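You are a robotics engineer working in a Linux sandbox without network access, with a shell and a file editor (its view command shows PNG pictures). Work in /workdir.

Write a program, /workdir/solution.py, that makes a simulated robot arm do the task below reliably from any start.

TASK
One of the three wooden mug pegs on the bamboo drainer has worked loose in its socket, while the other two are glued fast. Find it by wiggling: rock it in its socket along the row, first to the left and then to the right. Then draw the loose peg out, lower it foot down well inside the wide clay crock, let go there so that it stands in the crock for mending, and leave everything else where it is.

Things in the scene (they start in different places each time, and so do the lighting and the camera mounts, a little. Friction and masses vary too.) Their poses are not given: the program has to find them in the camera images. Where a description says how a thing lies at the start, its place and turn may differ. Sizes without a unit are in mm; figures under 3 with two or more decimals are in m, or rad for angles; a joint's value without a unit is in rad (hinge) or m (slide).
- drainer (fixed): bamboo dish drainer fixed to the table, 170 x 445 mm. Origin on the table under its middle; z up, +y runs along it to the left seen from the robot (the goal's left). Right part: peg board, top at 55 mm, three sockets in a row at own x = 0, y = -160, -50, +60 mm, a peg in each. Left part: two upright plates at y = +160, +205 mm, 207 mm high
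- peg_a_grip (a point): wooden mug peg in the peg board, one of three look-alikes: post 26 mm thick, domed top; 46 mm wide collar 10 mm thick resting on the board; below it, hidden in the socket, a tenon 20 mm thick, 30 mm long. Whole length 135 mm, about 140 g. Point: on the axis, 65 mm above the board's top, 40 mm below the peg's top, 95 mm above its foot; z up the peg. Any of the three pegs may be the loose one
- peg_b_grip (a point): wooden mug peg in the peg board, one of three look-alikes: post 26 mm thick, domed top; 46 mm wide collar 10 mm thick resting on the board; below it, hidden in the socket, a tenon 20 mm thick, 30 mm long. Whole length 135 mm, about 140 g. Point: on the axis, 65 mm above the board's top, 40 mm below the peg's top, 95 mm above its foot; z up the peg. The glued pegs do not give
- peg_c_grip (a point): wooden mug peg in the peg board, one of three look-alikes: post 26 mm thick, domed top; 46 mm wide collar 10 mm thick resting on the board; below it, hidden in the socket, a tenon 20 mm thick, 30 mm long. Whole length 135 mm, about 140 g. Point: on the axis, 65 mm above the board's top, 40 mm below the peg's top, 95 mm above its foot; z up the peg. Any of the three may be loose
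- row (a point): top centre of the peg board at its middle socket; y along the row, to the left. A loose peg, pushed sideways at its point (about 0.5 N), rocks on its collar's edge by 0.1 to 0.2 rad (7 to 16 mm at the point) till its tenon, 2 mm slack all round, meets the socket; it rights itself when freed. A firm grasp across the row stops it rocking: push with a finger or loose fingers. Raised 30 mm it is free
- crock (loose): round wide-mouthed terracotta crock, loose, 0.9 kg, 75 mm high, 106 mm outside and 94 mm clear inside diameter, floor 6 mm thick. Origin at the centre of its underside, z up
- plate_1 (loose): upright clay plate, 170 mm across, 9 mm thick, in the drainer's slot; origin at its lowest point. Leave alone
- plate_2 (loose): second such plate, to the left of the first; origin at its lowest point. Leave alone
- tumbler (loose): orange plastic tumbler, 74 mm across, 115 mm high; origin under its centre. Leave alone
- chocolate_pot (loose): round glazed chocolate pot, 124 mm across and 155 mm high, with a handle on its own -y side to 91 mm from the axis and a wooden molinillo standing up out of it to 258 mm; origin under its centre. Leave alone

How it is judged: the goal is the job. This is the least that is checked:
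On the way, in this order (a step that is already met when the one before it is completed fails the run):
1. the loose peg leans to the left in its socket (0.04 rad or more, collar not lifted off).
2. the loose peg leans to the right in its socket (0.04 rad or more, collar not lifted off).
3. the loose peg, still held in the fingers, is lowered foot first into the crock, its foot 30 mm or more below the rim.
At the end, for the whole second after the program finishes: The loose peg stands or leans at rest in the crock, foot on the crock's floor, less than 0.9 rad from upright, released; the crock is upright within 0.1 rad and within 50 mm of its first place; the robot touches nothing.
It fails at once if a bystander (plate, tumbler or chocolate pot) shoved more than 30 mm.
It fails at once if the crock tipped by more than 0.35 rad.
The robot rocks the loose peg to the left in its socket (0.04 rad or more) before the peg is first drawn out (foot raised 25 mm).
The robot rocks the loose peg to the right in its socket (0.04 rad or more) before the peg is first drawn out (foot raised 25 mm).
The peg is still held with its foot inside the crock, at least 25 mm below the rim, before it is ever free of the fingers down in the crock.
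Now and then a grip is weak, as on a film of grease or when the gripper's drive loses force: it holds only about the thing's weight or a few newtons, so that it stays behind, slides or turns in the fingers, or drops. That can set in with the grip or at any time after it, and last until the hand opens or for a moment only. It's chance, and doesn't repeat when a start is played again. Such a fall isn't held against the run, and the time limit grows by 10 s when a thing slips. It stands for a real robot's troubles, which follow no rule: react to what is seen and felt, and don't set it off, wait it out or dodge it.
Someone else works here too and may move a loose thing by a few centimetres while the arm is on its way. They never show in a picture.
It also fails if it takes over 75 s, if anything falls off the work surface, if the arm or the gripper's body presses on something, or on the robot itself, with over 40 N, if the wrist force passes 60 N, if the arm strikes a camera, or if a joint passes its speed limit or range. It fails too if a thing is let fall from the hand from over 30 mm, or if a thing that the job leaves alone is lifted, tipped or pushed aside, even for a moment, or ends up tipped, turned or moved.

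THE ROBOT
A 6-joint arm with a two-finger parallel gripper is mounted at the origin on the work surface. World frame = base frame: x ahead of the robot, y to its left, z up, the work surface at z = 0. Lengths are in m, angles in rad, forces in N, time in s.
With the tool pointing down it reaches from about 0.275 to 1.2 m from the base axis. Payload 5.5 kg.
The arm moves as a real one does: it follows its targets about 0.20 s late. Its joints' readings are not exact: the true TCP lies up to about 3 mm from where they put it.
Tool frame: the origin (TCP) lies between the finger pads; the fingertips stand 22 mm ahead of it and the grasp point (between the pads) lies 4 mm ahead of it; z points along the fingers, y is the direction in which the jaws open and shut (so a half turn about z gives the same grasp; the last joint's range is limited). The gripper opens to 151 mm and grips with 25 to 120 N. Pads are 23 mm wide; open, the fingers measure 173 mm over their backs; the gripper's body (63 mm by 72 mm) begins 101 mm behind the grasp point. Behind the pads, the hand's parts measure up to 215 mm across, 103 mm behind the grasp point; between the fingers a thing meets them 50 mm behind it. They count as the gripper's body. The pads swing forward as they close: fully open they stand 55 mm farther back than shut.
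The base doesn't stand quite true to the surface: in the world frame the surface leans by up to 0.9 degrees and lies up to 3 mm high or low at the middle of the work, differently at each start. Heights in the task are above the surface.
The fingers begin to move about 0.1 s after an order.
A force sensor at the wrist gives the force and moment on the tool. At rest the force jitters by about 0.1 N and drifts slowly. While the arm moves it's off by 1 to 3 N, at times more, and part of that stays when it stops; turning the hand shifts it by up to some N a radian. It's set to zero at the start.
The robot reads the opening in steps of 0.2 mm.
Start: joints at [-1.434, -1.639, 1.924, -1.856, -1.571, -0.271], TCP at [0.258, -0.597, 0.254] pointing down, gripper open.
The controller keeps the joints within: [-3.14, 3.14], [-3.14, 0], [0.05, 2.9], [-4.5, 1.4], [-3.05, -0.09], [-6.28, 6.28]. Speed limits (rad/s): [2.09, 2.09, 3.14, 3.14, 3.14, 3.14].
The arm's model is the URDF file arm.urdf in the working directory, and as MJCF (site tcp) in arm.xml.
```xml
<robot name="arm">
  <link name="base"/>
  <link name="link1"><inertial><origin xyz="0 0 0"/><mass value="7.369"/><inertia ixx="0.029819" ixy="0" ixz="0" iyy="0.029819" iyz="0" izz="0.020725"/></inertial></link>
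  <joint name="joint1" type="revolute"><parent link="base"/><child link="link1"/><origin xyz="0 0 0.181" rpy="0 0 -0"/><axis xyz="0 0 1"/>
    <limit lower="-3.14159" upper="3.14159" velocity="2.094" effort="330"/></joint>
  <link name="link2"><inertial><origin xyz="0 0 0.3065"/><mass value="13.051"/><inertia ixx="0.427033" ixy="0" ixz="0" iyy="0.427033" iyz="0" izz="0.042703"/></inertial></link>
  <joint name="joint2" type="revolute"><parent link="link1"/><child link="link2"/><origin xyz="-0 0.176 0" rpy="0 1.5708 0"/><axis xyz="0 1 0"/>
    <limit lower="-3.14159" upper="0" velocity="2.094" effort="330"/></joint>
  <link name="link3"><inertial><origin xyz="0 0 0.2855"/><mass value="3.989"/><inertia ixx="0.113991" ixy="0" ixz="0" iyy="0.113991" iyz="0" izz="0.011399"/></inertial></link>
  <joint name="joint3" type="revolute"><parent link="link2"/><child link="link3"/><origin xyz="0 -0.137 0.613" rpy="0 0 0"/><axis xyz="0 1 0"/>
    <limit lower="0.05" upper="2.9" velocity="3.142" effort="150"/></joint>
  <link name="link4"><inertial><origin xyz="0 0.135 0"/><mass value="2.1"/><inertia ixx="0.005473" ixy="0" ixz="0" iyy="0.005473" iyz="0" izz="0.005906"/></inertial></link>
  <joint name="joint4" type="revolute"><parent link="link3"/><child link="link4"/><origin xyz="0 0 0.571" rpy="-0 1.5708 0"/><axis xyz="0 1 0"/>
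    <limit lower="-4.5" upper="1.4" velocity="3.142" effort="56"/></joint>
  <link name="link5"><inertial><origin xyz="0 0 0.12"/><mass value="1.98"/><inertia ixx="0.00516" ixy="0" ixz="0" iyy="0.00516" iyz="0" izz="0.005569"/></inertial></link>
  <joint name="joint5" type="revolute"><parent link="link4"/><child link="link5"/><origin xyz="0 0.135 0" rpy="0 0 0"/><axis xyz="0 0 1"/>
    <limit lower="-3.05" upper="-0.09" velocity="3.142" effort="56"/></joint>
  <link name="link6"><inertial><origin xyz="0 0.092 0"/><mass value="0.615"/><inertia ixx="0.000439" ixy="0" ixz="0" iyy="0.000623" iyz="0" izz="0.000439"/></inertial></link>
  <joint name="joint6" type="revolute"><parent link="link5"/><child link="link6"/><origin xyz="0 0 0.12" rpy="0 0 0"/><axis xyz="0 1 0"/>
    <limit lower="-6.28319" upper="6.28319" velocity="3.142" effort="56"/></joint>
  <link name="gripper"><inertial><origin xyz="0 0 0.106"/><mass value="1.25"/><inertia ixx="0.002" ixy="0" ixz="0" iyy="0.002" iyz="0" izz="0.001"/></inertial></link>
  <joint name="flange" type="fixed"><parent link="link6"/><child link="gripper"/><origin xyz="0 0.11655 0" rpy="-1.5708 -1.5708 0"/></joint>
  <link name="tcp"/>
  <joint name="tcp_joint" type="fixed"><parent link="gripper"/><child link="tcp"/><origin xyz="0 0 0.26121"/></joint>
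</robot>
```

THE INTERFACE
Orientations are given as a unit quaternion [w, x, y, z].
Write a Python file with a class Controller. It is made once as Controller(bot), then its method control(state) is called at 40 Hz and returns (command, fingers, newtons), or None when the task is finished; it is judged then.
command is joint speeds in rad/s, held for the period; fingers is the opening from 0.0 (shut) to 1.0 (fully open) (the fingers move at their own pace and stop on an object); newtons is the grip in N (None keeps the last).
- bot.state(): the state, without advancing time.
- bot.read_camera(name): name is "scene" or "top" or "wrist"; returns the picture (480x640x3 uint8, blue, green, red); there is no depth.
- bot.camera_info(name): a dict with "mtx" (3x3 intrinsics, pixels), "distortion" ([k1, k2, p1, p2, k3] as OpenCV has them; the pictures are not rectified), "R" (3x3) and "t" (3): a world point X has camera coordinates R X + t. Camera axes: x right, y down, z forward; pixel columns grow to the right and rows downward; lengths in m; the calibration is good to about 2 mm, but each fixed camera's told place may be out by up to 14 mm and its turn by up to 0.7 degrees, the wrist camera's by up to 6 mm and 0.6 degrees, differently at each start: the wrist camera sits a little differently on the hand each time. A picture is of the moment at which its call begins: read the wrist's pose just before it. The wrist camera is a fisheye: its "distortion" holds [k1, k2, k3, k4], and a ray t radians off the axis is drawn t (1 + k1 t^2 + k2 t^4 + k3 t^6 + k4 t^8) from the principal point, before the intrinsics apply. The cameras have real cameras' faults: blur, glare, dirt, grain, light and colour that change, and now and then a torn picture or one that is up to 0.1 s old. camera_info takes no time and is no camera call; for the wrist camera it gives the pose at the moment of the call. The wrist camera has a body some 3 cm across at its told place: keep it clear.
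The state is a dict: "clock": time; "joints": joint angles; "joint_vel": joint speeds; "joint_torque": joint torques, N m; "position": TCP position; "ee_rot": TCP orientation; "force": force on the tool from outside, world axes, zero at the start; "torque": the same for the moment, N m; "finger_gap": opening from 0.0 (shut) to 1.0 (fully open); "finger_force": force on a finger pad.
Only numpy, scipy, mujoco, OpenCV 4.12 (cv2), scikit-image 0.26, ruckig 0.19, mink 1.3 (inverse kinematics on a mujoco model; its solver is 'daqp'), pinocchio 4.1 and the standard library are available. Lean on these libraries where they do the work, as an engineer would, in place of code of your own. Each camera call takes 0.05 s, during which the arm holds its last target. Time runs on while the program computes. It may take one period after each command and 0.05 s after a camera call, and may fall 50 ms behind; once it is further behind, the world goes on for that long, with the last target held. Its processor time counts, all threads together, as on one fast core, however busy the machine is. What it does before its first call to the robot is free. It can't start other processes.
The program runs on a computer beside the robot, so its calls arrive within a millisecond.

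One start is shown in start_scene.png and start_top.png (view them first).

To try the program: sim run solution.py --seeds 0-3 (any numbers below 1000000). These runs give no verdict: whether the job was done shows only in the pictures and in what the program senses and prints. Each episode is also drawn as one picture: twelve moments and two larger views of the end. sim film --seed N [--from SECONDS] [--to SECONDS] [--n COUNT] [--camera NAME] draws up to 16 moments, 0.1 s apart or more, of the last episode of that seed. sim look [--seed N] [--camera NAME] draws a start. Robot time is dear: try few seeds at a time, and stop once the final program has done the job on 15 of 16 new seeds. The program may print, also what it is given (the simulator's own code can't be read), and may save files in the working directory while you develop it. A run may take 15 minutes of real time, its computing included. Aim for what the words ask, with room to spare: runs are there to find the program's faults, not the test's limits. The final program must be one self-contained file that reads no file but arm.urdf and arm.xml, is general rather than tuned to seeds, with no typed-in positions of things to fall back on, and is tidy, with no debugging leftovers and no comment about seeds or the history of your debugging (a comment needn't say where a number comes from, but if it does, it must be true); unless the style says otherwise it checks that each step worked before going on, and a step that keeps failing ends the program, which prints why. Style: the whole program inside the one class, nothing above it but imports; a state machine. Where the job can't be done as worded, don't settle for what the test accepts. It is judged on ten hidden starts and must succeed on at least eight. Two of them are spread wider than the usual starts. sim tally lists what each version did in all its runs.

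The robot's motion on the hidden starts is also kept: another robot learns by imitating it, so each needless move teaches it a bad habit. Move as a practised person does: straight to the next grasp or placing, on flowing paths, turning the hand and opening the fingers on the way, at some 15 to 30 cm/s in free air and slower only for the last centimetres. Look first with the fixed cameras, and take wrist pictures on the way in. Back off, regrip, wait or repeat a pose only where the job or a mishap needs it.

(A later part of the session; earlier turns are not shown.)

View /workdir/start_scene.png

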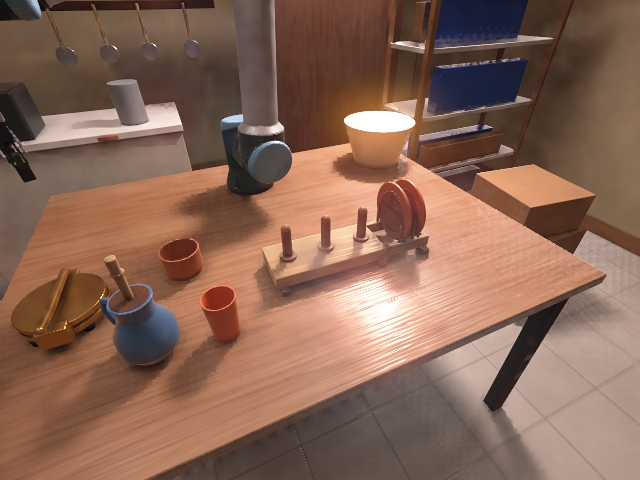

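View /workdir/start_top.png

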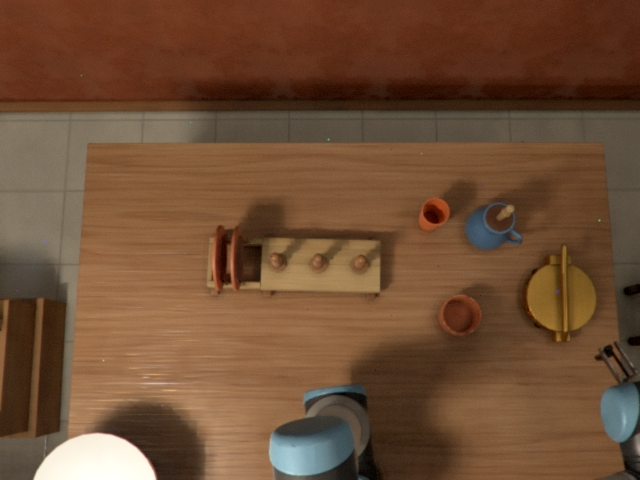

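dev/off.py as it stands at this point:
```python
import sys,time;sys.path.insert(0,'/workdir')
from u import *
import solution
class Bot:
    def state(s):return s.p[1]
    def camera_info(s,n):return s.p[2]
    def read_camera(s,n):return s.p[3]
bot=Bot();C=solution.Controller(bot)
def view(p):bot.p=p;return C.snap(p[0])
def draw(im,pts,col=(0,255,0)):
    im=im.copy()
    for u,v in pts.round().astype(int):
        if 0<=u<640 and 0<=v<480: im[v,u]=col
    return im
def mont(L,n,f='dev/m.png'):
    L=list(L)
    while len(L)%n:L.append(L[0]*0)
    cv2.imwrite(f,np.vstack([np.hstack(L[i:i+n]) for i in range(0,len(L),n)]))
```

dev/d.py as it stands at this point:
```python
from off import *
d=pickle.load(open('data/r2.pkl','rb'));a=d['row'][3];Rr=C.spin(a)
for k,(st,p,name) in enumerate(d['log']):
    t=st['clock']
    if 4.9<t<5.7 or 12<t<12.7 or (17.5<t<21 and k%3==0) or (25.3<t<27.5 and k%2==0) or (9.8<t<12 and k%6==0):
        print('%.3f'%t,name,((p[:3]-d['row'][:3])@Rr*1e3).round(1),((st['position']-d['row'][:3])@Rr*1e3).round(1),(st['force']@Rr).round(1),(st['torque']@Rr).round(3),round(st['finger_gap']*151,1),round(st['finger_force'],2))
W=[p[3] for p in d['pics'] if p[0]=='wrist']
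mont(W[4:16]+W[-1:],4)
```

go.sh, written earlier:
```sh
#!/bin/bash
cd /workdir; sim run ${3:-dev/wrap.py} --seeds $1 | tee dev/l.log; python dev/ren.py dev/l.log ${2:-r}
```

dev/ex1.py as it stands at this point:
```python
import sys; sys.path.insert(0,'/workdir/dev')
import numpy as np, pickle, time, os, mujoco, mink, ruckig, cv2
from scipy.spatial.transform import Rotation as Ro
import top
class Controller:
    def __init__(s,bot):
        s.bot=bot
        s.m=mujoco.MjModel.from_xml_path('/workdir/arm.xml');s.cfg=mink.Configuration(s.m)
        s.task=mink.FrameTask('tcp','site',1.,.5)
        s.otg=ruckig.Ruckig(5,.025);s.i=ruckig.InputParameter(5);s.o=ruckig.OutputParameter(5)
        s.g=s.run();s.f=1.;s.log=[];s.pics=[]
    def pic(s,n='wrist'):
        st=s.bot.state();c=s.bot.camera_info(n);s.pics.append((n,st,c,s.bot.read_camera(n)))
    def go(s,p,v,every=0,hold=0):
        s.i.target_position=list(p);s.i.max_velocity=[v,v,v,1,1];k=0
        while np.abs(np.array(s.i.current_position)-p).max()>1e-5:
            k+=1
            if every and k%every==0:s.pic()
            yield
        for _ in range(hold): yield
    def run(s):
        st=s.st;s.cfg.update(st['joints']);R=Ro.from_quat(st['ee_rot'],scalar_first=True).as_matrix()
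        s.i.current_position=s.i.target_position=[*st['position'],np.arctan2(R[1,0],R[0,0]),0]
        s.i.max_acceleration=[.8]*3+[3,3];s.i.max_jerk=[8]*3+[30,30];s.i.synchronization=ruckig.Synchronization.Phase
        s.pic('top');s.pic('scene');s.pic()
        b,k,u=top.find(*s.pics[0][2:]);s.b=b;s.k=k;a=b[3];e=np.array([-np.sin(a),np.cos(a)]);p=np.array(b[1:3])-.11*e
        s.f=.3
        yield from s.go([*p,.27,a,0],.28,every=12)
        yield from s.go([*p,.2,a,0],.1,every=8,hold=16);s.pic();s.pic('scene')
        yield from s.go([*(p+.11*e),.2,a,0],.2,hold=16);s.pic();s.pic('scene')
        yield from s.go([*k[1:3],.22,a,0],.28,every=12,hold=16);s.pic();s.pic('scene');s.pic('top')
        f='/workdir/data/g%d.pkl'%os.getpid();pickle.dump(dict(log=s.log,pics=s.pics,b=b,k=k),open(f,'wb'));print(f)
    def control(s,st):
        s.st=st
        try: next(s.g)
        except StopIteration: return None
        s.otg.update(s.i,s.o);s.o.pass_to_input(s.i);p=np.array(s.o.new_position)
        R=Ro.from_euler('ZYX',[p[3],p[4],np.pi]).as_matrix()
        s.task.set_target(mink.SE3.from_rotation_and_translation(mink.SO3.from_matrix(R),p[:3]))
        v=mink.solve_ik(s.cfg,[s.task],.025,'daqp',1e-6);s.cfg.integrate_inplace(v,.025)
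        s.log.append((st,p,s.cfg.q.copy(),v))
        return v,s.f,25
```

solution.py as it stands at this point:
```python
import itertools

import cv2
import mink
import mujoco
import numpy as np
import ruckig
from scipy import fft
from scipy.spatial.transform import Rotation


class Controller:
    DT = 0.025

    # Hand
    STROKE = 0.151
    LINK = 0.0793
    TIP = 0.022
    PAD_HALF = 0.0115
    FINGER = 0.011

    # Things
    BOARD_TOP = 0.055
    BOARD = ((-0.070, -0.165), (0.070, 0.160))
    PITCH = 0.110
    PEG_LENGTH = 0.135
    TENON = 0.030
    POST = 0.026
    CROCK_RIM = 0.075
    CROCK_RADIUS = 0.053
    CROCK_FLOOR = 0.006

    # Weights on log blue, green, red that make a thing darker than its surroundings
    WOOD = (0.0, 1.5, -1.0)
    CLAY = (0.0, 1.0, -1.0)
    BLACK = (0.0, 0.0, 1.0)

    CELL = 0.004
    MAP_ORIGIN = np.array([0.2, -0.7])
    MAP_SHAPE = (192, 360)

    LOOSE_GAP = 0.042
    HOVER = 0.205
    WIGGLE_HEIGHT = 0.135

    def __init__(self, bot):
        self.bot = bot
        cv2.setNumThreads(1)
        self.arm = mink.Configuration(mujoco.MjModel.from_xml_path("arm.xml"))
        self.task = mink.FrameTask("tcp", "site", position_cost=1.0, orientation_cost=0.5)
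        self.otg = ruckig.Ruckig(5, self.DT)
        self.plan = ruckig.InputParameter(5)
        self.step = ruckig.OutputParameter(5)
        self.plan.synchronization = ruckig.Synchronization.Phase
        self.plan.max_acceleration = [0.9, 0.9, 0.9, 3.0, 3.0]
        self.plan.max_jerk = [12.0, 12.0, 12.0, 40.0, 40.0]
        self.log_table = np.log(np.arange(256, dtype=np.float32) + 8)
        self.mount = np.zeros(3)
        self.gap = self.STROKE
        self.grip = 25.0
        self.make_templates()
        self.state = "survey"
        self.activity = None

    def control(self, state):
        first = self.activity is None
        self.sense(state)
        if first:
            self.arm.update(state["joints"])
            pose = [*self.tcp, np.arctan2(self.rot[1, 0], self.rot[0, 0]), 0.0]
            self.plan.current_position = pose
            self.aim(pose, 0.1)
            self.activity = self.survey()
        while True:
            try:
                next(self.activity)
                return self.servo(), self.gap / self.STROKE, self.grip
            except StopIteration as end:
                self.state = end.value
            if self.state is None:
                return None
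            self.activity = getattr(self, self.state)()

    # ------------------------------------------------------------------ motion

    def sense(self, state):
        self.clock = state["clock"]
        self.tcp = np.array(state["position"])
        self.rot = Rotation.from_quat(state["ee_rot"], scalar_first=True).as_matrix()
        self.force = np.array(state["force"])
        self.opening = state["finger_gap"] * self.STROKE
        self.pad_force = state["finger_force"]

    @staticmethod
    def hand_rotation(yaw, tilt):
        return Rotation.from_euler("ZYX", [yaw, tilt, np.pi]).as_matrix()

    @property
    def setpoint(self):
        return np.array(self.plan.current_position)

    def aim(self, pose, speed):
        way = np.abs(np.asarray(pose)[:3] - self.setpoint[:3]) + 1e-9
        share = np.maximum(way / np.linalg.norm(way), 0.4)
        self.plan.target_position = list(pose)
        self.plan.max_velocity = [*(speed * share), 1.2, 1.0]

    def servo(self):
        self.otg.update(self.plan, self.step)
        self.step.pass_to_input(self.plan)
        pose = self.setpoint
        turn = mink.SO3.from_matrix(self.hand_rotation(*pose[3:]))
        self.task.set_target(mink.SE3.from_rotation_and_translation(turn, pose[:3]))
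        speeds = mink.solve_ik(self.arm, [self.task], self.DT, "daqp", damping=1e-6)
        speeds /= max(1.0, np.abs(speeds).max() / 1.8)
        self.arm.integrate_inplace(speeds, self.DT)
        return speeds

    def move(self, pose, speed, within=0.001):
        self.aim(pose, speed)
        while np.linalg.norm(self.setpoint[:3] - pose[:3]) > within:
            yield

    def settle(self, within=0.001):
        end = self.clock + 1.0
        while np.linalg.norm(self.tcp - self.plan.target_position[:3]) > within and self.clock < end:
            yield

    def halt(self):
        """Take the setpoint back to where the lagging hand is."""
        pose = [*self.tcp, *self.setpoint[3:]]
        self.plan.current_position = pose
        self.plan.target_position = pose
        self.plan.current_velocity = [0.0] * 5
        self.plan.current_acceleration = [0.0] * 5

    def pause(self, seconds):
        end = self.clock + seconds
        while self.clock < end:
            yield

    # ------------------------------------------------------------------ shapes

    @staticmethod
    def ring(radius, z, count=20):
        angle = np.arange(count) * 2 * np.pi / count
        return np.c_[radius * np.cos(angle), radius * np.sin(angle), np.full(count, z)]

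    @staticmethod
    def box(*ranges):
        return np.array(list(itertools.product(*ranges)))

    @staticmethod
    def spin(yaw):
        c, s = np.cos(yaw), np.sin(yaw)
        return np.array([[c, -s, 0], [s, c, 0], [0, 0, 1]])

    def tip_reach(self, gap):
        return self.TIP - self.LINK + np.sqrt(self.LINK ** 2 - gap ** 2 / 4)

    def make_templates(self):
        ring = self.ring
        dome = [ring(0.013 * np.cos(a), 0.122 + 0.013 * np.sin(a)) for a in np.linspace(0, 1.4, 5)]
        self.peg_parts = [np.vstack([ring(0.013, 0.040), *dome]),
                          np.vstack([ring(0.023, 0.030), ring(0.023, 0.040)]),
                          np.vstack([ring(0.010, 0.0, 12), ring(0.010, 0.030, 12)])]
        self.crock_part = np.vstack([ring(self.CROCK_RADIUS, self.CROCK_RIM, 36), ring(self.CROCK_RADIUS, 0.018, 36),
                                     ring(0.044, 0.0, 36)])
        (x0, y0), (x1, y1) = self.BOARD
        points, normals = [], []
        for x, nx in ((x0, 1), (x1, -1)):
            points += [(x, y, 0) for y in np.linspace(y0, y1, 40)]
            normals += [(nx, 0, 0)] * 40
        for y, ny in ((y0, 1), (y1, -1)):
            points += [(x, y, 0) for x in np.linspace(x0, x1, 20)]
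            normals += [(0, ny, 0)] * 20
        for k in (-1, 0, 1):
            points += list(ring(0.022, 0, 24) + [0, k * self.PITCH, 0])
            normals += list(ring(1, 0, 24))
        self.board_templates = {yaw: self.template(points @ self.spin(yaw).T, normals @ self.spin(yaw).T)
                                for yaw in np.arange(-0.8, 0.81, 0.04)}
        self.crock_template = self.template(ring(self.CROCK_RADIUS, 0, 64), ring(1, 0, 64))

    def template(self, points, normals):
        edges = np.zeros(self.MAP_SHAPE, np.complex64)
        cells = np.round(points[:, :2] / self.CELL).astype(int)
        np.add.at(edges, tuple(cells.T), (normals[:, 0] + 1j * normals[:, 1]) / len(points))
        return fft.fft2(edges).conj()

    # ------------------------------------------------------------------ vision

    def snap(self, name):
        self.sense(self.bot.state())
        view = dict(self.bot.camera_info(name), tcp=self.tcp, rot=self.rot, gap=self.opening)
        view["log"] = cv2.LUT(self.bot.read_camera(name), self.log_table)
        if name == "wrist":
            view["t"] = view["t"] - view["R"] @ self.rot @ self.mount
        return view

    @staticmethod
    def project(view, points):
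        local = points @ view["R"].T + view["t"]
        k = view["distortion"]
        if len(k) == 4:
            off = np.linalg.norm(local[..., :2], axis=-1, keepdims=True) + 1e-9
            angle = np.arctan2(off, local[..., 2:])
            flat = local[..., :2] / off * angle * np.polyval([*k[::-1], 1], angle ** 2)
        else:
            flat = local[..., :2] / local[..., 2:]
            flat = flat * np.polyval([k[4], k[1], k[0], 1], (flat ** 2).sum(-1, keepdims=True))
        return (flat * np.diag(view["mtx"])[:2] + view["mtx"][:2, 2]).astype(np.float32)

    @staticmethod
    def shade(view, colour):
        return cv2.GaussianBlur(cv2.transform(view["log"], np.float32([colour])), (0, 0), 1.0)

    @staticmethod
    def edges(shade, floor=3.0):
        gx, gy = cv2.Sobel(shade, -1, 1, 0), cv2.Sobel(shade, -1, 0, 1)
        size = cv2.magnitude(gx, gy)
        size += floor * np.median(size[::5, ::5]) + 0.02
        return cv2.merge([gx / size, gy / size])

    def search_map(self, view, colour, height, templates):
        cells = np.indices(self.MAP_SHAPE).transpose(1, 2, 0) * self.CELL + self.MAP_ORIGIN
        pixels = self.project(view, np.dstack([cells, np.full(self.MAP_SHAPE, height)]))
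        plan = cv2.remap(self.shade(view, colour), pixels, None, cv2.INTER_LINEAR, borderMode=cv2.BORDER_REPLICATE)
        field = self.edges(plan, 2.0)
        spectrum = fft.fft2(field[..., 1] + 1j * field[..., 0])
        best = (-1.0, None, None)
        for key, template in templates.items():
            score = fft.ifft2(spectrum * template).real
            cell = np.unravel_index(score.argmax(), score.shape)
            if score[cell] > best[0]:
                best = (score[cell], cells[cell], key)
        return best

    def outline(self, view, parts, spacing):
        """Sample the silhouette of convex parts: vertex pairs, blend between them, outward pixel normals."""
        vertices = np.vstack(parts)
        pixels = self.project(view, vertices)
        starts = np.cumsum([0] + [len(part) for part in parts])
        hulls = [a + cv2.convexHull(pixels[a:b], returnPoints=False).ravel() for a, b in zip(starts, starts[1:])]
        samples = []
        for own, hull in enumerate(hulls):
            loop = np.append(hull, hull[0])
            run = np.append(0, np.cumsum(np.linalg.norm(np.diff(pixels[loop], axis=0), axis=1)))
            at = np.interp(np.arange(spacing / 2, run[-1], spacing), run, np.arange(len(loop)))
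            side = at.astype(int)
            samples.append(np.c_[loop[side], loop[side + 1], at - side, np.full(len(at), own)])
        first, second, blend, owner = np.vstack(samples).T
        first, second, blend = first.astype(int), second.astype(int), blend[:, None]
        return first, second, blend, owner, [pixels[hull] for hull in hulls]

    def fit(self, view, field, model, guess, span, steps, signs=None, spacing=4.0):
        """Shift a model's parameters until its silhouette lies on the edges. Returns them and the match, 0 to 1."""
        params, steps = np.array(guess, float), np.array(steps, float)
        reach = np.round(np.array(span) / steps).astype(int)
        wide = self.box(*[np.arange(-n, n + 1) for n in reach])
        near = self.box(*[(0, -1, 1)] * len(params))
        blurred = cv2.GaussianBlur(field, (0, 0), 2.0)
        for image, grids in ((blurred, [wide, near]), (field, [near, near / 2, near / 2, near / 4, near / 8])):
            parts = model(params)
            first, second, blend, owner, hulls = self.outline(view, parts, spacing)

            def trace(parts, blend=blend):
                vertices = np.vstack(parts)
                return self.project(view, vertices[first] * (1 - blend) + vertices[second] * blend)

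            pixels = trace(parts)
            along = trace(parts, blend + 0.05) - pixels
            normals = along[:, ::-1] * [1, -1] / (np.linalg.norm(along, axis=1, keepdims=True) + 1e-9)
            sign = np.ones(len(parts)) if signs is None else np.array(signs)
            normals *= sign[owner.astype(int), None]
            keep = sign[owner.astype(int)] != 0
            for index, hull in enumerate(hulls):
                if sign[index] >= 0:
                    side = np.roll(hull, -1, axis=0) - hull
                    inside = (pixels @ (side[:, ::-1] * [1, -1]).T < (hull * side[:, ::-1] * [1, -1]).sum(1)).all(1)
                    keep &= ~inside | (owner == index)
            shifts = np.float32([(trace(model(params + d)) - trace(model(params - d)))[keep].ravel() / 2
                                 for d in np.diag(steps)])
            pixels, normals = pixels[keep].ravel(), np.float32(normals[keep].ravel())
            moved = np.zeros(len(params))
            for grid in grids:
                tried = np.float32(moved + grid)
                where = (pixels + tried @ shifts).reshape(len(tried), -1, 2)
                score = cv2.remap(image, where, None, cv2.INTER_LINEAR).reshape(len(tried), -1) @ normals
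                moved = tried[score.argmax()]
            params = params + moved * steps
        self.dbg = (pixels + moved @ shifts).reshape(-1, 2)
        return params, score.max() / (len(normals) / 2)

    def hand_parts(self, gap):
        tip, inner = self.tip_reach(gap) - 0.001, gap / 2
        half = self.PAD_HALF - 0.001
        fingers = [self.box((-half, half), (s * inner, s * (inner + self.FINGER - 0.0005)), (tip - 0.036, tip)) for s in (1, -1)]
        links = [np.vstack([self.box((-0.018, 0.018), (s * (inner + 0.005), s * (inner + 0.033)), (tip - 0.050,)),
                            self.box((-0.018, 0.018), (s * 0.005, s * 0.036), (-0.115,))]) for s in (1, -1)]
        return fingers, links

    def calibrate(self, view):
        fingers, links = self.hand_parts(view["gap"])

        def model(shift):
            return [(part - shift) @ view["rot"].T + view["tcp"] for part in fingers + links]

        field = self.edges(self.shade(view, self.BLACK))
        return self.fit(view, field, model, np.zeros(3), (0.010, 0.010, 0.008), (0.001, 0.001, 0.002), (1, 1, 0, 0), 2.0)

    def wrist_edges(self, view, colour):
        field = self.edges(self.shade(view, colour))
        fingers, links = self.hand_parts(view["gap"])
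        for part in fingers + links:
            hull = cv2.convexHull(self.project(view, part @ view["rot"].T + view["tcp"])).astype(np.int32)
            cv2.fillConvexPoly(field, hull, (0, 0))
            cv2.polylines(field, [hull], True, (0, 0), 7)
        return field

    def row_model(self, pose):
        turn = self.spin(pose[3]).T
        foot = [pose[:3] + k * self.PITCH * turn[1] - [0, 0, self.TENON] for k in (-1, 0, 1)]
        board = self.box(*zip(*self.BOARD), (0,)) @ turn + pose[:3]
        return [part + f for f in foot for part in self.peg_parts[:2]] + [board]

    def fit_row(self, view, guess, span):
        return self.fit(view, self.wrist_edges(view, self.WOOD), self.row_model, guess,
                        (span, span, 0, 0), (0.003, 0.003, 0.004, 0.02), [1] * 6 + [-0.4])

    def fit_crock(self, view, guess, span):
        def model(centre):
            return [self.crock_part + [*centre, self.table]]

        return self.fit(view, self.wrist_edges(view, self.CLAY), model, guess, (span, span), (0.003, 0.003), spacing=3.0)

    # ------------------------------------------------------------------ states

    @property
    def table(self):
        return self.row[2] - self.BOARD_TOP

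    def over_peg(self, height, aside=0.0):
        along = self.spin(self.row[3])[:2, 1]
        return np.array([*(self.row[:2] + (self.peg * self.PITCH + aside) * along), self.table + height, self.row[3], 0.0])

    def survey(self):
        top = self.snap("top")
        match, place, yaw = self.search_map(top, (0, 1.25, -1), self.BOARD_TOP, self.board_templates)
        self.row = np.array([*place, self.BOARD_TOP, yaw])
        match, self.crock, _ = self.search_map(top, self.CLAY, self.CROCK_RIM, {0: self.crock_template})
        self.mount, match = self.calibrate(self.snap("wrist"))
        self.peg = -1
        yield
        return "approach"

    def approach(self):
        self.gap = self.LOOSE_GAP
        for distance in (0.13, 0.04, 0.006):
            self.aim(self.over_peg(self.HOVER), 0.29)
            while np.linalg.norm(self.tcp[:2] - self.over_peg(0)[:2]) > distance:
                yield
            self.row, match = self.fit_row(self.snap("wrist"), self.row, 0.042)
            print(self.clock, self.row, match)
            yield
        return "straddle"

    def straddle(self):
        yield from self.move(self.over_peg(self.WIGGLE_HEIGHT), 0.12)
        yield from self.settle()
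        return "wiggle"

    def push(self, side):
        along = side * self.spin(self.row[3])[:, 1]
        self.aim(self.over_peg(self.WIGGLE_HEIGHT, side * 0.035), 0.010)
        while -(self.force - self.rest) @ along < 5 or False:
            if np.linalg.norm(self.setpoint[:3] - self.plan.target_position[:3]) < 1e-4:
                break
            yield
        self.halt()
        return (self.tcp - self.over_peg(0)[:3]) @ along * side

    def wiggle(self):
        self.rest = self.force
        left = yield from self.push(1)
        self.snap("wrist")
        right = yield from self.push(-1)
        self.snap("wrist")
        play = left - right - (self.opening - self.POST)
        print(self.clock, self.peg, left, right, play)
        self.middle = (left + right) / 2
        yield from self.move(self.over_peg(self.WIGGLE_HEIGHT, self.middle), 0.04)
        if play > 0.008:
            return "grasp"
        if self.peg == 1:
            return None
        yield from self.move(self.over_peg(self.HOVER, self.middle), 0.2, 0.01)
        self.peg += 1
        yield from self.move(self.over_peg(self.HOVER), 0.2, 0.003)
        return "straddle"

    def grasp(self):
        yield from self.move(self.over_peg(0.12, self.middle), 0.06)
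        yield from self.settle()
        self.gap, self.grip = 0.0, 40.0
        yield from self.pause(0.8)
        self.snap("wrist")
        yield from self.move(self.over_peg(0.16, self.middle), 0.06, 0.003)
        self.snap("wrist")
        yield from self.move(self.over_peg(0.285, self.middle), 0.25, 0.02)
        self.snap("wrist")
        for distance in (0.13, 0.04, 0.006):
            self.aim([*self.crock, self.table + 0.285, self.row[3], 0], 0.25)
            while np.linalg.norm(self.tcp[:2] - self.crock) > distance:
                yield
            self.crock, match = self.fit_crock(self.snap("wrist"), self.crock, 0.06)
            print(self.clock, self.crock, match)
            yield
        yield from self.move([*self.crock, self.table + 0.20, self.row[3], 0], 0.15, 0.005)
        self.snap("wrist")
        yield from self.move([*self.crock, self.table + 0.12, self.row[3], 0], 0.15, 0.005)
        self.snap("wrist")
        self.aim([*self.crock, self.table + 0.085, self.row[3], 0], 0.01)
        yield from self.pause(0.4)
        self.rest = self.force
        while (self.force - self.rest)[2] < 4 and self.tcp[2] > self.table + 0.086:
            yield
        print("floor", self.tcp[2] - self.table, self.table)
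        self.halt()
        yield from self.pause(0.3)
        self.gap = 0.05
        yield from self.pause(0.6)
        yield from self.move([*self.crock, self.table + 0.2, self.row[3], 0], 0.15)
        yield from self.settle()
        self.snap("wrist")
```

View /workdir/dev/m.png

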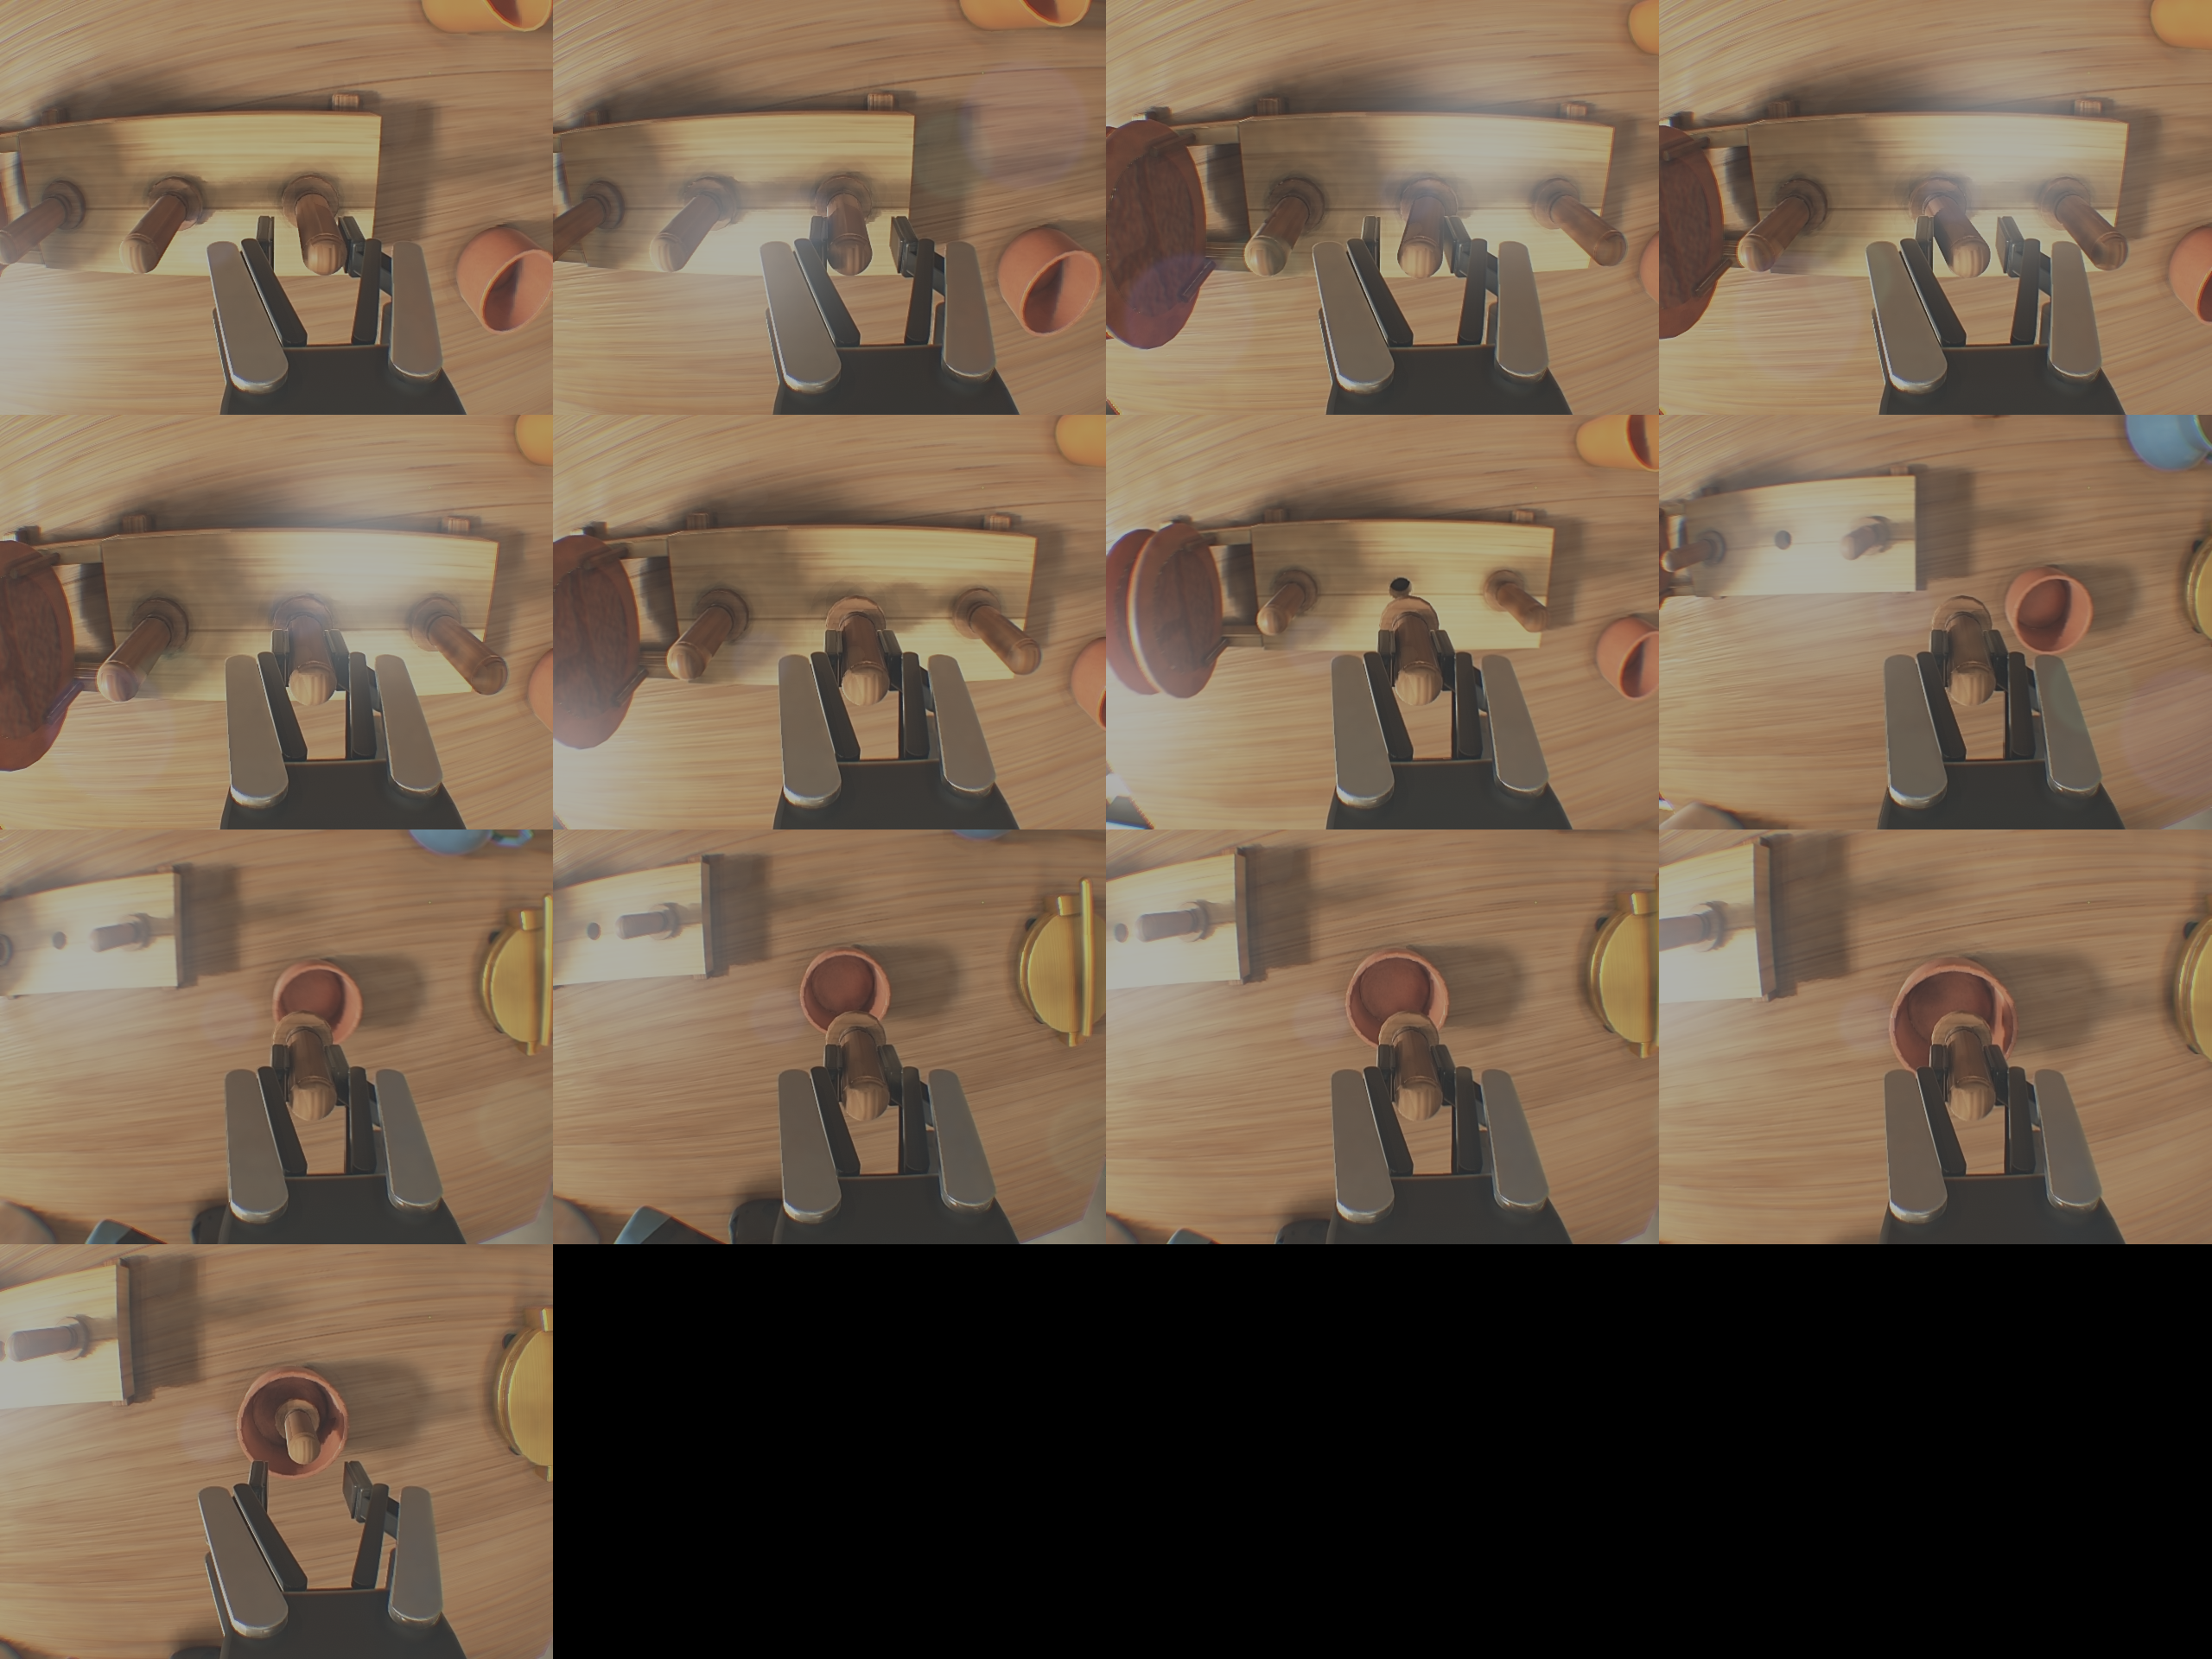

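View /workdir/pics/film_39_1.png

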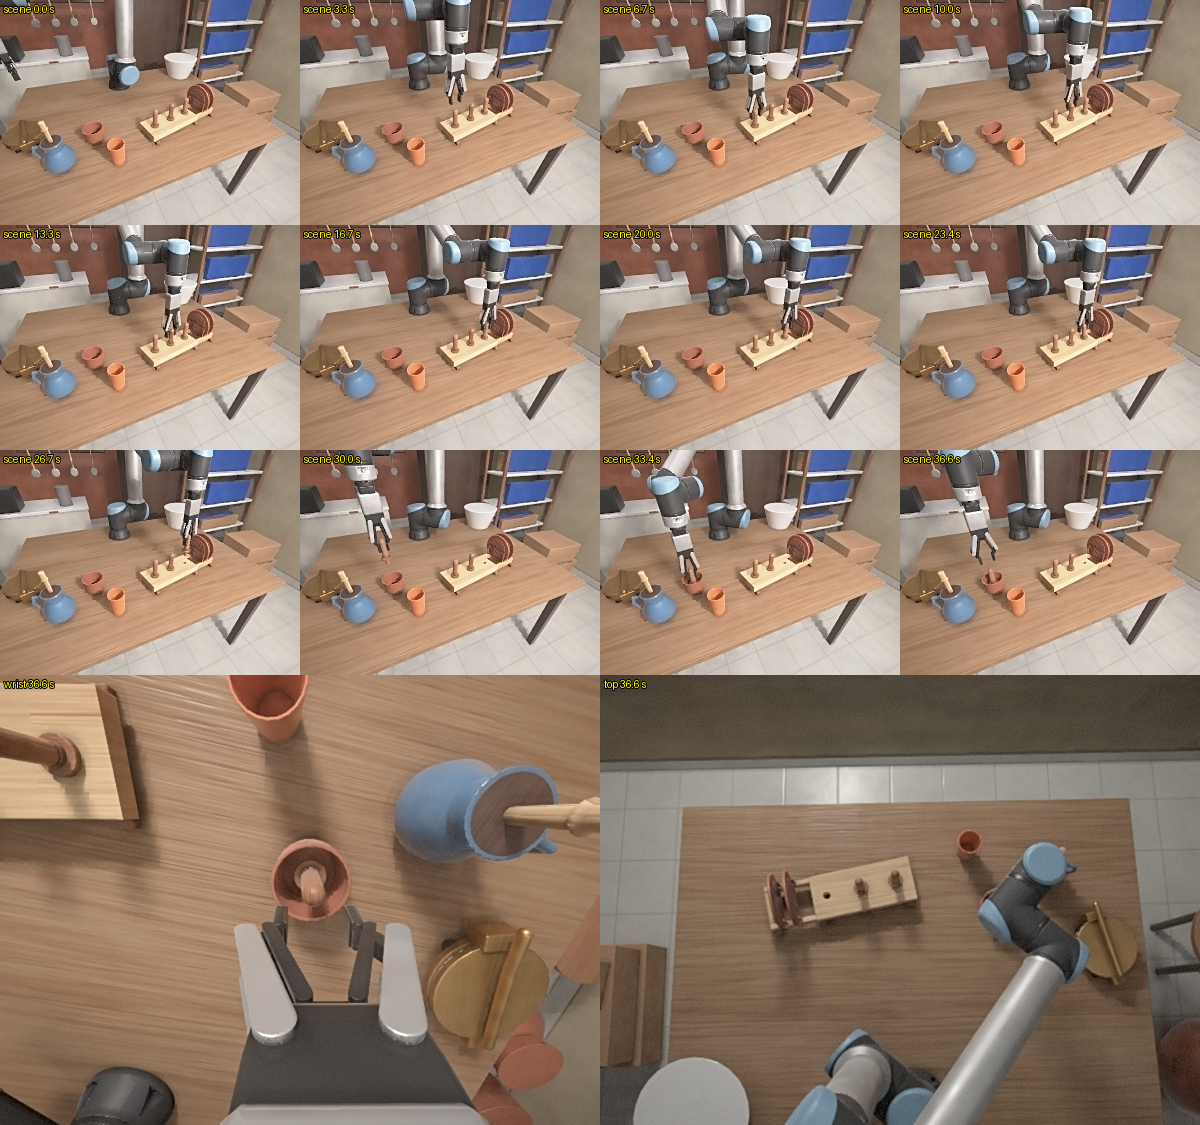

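```bash
cd /workdir; cat > dev/d.py <<'E'
from off import *
for s in range(3):
  d=pickle.load(open(f'data/r{s}.pkl','rb'));a=d['row'][3];Rr=C.spin(a);run=[]
  for st,p,name in d['log']:
    if name=='wiggle' and st['finger_force']>2.5: run.append(np.r_[st['force']@Rr,st['torque']@Rr,st['finger_force']])
    elif run:
        m=np.mean(run,0);y=np.sign(m[1])*.021;print(s,m.round(2),'x mm',round((m[5]+y*m[0])/m[1]*1e3,1),'lever',round((m[3]-y*m[2])/m[1],3));run=[]
E
python dev/d.py
python - <<'E'
s=open('solution.py').read()
i=s.index("    # ------------------------------------------------------------------ states")
s=s[:i]+'''    def peg_model(self, foot, axis):
        side = np.cross(axis, [0.6, 0.8, 0.1])
        side /= np.linalg.norm(side)
        frame = np.array([side, np.cross(axis, side), axis])
        return [part @ frame + foot for part in self.peg_parts]

    # ------------------------------------------------------------------ states

    @property
    def table(self):
        return self.row[2] - self.BOARD_TOP

    def over_peg(self, height, aside=0.0):
        along = self.spin(self.row[3])[:2, 1]
        return np.array([*(self.row[:2] + (self.peg * self.PITCH + aside) * along), self.table + height, self.row[3], 0.0])

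    def survey(self):
        top = self.snap("top")
        self.snap("scene")
        match, place, yaw = self.search_map(top, (0, 1.25, -1), self.BOARD_TOP, self.board_templates)
        self.row = np.array([*place, self.BOARD_TOP, yaw])
        match, self.crock, _ = self.search_map(top, self.CLAY, self.CROCK_RIM, {0: self.crock_template})
        self.mount, match = self.calibrate(self.snap("wrist"))
        self.peg = -1
        yield
        return "approach"

    def approach(self):
        self.gap = self.LOOSE_GAP
        start = self.row.copy()
        for distance in (0.13, 0.04, 0.01):
            self.aim(self.over_peg(self.HOVER), 0.29)
            while np.linalg.norm(self.tcp[:2] - self.over_peg(0)[:2]) > distance:
                yield
            self.row, match = self.fit_row(self.snap("wrist"), self.row, 0.042)
            print(self.clock, self.row, match)
            yield
        self.crock = self.crock + self.row[:2] - start[:2]
        return "straddle"

    def straddle(self):
        yield from self.move(self.over_peg(self.WIGGLE_HEIGHT), 0.14)
        yield from self.settle(0.006)
        return "wiggle"

    def push(self, side):
        along = self.spin(self.row[3])[:, 1]
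        self.aim(self.over_peg(self.WIGGLE_HEIGHT, side * 0.028), 0.016)
        touch = None
        while self.pad_force > 0.1:
            yield
        while True:
            at = (self.tcp - self.over_peg(0)[:3]) @ along
            if touch is None and self.pad_force > 0.1:
                touch = at
            if self.pad_force > 2.5 or side * at > 0.027:
                self.halt()
                return touch, at
            yield

    def wiggle(self):
        touch, left = yield from self.push(1)
        print(self.clock, self.peg, touch, left)
        if left - touch < 0.003:
            yield from self.move(self.over_peg(self.WIGGLE_HEIGHT + 0.002), 0.08, 0.004)
            yield from self.move(self.over_peg(self.HOVER), 0.2, 0.025)
            self.peg += 1
            yield from self.move(self.over_peg(self.HOVER), 0.25, 0.015)
            return "straddle"
        yield from self.move(self.over_peg(self.WIGGLE_HEIGHT, touch - 0.012), 0.04, 0.002)
        touch, right = yield from self.push(-1)
        print(self.clock, self.peg, touch, right)
        self.middle = (left + right) / 2
        return "grasp"

    def grasp(self):
        yield from self.move(self.over_peg(self.WIGGLE_HEIGHT, self.middle), 0.05, 0.008)
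        yield from self.move(self.over_peg(0.12, self.middle), 0.06)
        yield from self.settle(0.004)
        self.gap, self.grip = 0.0, 30.0
        while self.pad_force < 15:
            yield
        yield from self.pause(0.05)
        return "carry"

    def carry(self):
        yield from self.move(self.over_peg(0.165, self.middle), 0.10, 0.012)
        self.snap("wrist")
        yield from self.move(self.over_peg(0.23, self.middle), 0.2, 0.055)
        across, along = self.spin(self.row[3])[:2, :2].T
        here = self.over_peg(0)[:2]
        for k in range(self.peg - 1, -2, -1):
            peg = self.row[:2] + k * self.PITCH * along
            way = (self.crock - here) / np.linalg.norm(self.crock - here)
            if abs(np.linalg.det([way, peg - here])) < 0.055:
                here = peg - 0.065 * across
                yield from self.move([*here, self.table + 0.23, self.row[3], 0], 0.25, 0.035)
        for distance in (0.13, 0.04, 0.01):
            self.aim([*self.crock, self.table + 0.23, self.row[3], 0], 0.25)
            while np.linalg.norm(self.tcp[:2] - self.crock) > distance:
                yield
            self.crock, match = self.fit_crock(self.snap("wrist"), self.crock, 0.06)
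            print(self.clock, self.crock, match)
            yield
        return "lower"

    def lower(self):
        yield from self.move([*self.crock, self.table + 0.111, self.row[3], 0], 0.13, 0.003)
        self.aim([*self.crock, self.table + 0.085, self.row[3], 0], 0.018)
        history = []
        while self.tcp[2] > self.table + 0.086:
            history.append(self.force[2])
            if len(history) > 6 and history[-1] - np.mean(history[-7:-3]) > 3:
                break
            yield
        print("floor", self.tcp[2] - self.table, self.table)
        self.halt()
        return "release"

    def release(self):
        yield from self.pause(0.1)
        self.gap = 0.05
        yield from self.pause(0.3)
        yield from self.move([*self.crock, self.table + 0.2, self.row[3], 0], 0.15)
        yield from self.settle(0.01)
        self.snap("wrist")
'''
s=s.replace("LOOSE_GAP = 0.042","LOOSE_GAP = 0.040").replace("HOVER = 0.205","HOVER = 0.200")
open('solution.py','w').write(s)
E
cat > dev/drop0.py <<'E'
import sys
sys.path.insert(0,'/workdir');sys.path.insert(0,'/workdir/dev')
import numpy as np,os,wrap
class Controller(wrap.Controller):
    """Skips the wiggling it can, lets go somewhere along the carry and takes pictures."""
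    t0=None;done=False
    def hook(s,st,r):
        if s.state in('carry','lower') and not s.done:
            if s.t0 is None:
                s.t0=st['clock'];s.when=np.random.default_rng().uniform(.5,2.6);print('drop after',s.when)
            if st['clock']-s.t0>s.when or s.opening<.015:
                s.done=True;s.state='lost';s.activity=s.lost()
        return r
    def lost(s):
        s.gap=.03
        yield from s.pause(.3)
        p=s.setpoint;p[2]=s.table+.25;s.gap=.045;print('dropped at',s.tcp)
        s.aim(p,.2)
        for i in range(6):
            yield from s.pause(.5)
            s.snap('wrist')
        s.snap('top');s.snap('scene')
E
dev/go.sh 3-10 f dev/drop0.py
```

```text
0 [ -0.47 -10.94  -2.08  -3.89  -0.03  -0.02   5.36] x mm 0.5 lever 0.359
0 [-0.74 11.64  2.15  4.51  0.06  0.03  5.87] x mm 1.4 lever 0.384
0 [ -1.16 -10.48   1.05  -3.79   0.3   -0.05   5.16] x mm 2.2 lever 0.36
0 [ 0.69 11.99 -1.67  4.53 -0.47  0.01  6.02] x mm 2.3 lever 0.381
0 [-0.67 -6.28  5.92 -2.54  0.08 -0.03  3.57] x mm 1.9 lever 0.384
0 [-0.7   5.6   5.02  2.35  0.07  0.03  3.32] x mm 2.9 lever 0.4
1 [  1.1  -10.12  -4.09  -3.79  -0.37   0.01   5.29] x mm 0.8 lever 0.383
1 [-0.45 10.48  4.37  3.89  0.31  0.04  5.09] x mm 2.5 lever 0.363
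1 [ 0.69 -9.9  -2.39 -3.68 -0.11 -0.02  5.09] x mm 3.3 lever 0.377
1 [ 0.32 10.46  2.31  3.8   0.01  0.05  5.03] x mm 5.0 lever 0.359
1 [ 0.08 -5.34  5.02 -2.36  0.04 -0.02  3.3 ] x mm 5.0 lever 0.421
1 [0.26 6.18 5.4  2.37 0.02 0.04 3.36] x mm 7.5 lever 0.365
2 [ -0.26 -10.69  -0.8   -3.88   0.08  -0.04   5.37] x mm 2.8 lever 0.365
2 [ 0.22 10.99  1.03  4.25 -0.17  0.02  5.52] x mm 2.0 lever 0.385
2 [-0.02 -5.8   5.74 -2.42  0.09 -0.02  3.4 ] x mm 3.3 lever 0.396
2 [-0.06  5.9   5.35  2.51  0.05  0.02  3.54] x mm 2.8 lever 0.406
seed 3: ran (19.57 s)
  peaks (forces smoothed over 0.04 s; joint_speed as a share of its limit): {'wrist_N': 16.96, 'joint_speed': 0.27}
  printed:
      >0.00 survey
      >0.17 approach
    2.45 [0.5944 0.107  0.0505 0.04  ] 0.34112817
    2.85 [0.5959 0.1209 0.0465 0.0675] 0.35536557
    3.3 [0.594  0.1051 0.048  0.0425] 0.33941343
      >3.38 straddle
      >4.15 wiggle
    4.825 -1 0.007112853246676727 0.007112853246676727
      >5.92 straddle
      >6.70 wiggle
    7.4 0 0.007132415074112986 0.00730730307976771
      >8.50 straddle
      >9.28 wiggle
    10.8 1 0.007160236208082043 0.020463124792108794
    12.825 1 -0.005262785854507831 -0.02038771075840536
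      >12.82 grasp
    drop after 0.8588374188588015
      >13.93 carry
      >14.80 lost
    dropped at [0.5653 0.171  0.2071]
      >18.12 None
    /workdir/data/g24398.pkl
seed 4: ran (14.97 s)
  peaks (forces smoothed over 0.04 s; joint_speed as a share of its limit): {'wrist_N': 8.99, 'joint_speed': 0.32}
  printed:
      >0.00 survey
      >0.17 approach
    2.4 [ 0.5056  0.1503  0.0525 -0.17  ] 0.34051502
    2.85 [ 0.506   0.1383  0.052  -0.175 ] 0.30285862
    2.95 [ 0.506   0.1379  0.052  -0.1775] 0.31575522
      >3.02 straddle
      >3.83 wiggle
    5.325 -1 0.007533777518156698 0.020033973804708463
    7.3 -1 -0.004902035304856855 -0.0196284120938413
      >7.30 grasp
    drop after 1.7768696860145885
      >8.40 carry
    10.0 [ 0.4178 -0.2399] 0.6608195
      >10.20 lost
    dropped at [ 0.4255 -0.2183  0.2239]
      >13.53 None
    /workdir/data/g24400.pkl
seed 5: ran (16.89 s, 0.09 s of it while the program computed)
  peaks (forces smoothed over 0.04 s; joint_speed as a share of its limit): {'wrist_N': 13.93, 'joint_speed': 0.27}
  printed:
      >0.00 survey
      >0.27 approach
    2.5417 [ 0.6168  0.1008  0.0515 -0.09  ] 0.37110338
    2.9417 [ 0.6164  0.1004  0.049  -0.0875] 0.35443893
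    3.1167 [ 0.6164  0.0996  0.05   -0.0875] 0.34680983
      >3.19 straddle
      >3.97 wiggle
    4.6667 -1 0.007169653165177033 0.007370603485949432
      >5.77 straddle
      >6.54 wiggle
    8.0667 0 0.007158727435509339 0.020440332444519187
    10.0417 0 -0.00492605809442975 -0.019621745572991737
      >10.04 grasp
    drop after 0.9743648155740292
      >11.14 carry
      >12.12 lost
    dropped at [0.5746 0.0394 0.2133]
      >15.44 None
    /workdir/data/g24406.pkl
seed 6: ran (16.55 s, 0.05 s of it while the program computed)
  peaks (forces smoothed over 0.04 s; joint_speed as a share of its limit): {'wrist_N': 14.53, 'joint_speed': 0.32}
  printed:
      >0.00 survey
      >0.23 approach
    2.55 [ 0.5036  0.169   0.058  -0.045 ] 0.3467415
    2.95 [ 0.504   0.169   0.0535 -0.0525] 0.31169608
    3.15 [ 0.5048  0.1683  0.055  -0.055 ] 0.30205908
      >3.23 straddle
      >4.00 wiggle
    4.675 -1 0.0067821226571387234 0.007001238673519191
      >5.78 straddle
      >6.58 wiggle
    8.05 0 0.0067795747396490495 0.019697193744851623
    10.05 0 -0.005432912035207235 -0.02048555857121781
      >10.05 grasp
    drop after 0.5886268546196858
      >11.15 carry
      >11.75 lost
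    dropped at [0.5051 0.1679 0.2006]
      >15.10 None
    /workdir/data/g24402.pkl
seed 7: ran (18.12 s)
  peaks (forces smoothed over 0.04 s; joint_speed as a share of its limit): {'wrist_N': 15.01, 'joint_speed': 0.33}
  printed:
      >0.00 survey
      >0.17 approach
    2.65 [ 0.4936  0.2118  0.0555 -0.11  ] 0.34755117
    3.025 [ 0.4932  0.2121  0.052  -0.105 ] 0.34675092
    3.225 [ 0.4936  0.2121  0.0515 -0.1075] 0.35346568
      >3.30 straddle
      >4.15 wiggle
    4.8 -1 0.006361270815290063 0.006560185369111172
      >5.85 straddle
      >6.65 wiggle
    8.125 0 0.006367796064822895 0.019732674338067847
    10.125 0 -0.005707266939503523 -0.02072750701334465
      >10.12 grasp
    drop after 2.077816183090566
      >11.25 carry
      >13.35 lost
    dropped at [ 0.4828 -0.1117  0.224 ]
      >16.68 None
    /workdir/data/g26835.pkl
seed 8: ran (20.25 s)
  peaks (forces smoothed over 0.04 s; joint_speed as a share of its limit): {'wrist_N': 12.95, 'joint_speed': 0.29}
  printed:
      >0.00 survey
      >0.17 approach
    2.9 [0.5948 0.245  0.0485 0.1275] 0.33331412
    3.3 [0.5944 0.2446 0.047  0.1225] 0.34524825
    3.475 [0.5948 0.2443 0.0475 0.1225] 0.3316862
      >3.55 straddle
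      >4.33 wiggle
    5.1 -1 0.008359022740124802 0.008599773597164176
      >6.20 straddle
      >6.97 wiggle
    7.75 0 0.008641247449168504 0.008641247449168504
      >8.85 straddle
      >9.62 wiggle
    11.175 1 0.008725986465094688 0.020887449993710276
    13.175 1 -0.0037939034675212634 -0.01877050103208436
      >13.18 grasp
    drop after 1.1938678018679005
      >14.28 carry
      >15.47 lost
    dropped at [0.5383 0.2492 0.2184]
      >18.80 None
    /workdir/data/g27169.pkl
seed 9: ran (20.12 s)
  peaks (forces smoothed over 0.04 s; joint_speed as a share of its limit): {'wrist_N': 14.77, 'joint_speed': 0.24}
  printed:
      >0.00 survey
      >0.17 approach
    2.25 [ 0.653  -0.0274  0.0485  0.1275] 0.34351712
    2.575 [ 0.6526 -0.0285  0.047   0.13  ] 0.3416969
    2.75 [ 0.653  -0.0296  0.0485  0.1275] 0.336324
      >2.83 straddle
      >3.60 wiggle
    4.35 -1 0.007944946196633437 0.008238547010402487
      >5.45 straddle
      >6.22 wiggle
    6.975 0 0.0082748115260203 0.0082748115260203
      >8.07 straddle
      >8.85 wiggle
    10.425 1 0.008345226397717787 0.021114301508994807
    12.425 1 -0.004291544701942997 -0.0190751940476826
      >12.43 grasp
    drop after 1.8124128898552267
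      >13.53 carry
      >15.35 lost
    dropped at [ 0.5822 -0.1878  0.2208]
      >18.68 None
    /workdir/data/g27295.pkl
seed 10: ran (15.82 s)
  peaks (forces smoothed over 0.04 s; joint_speed as a share of its limit): {'wrist_N': 7.97, 'joint_speed': 0.27}
  printed:
      >0.00 survey
      >0.17 approach
    2.625 [ 0.6586  0.133   0.0555 -0.1425] 0.3499712
    3.0 [ 0.659   0.133   0.053  -0.1425] 0.36486787
    3.175 [ 0.6605  0.1364  0.0525 -0.1375] 0.35220352
      >3.25 straddle
      >4.08 wiggle
    5.375 -1 0.0024805464186859996 0.016780382406638365
    7.475 -1 -0.009984529640424658 -0.025846648716172153
      >7.47 grasp
    drop after 2.3955057684641634
      >8.62 carry
    10.625 [ 0.3647 -0.2456] 0.4089297
      >11.03 lost
    dropped at [ 0.3665 -0.2441  0.2273]
      >14.38 None
    /workdir/data/g27381.pkl
seed 3 drawn, picture: /workdir/pics/film_47_3.png
seed 4 drawn, picture: /workdir/pics/film_47_4.png
seed 5 drawn, picture: /workdir/pics/film_47_5.png
seed 6 drawn, picture: /workdir/pics/film_47_6.png
seed 7 drawn, picture: /workdir/pics/film_47_7.png
seed 8 drawn, picture: /workdir/pics/film_47_8.png
seed 9 drawn, picture: /workdir/pics/film_47_9.png
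seed 10 drawn, picture: /workdir/pics/film_47_10.png
8 run
```

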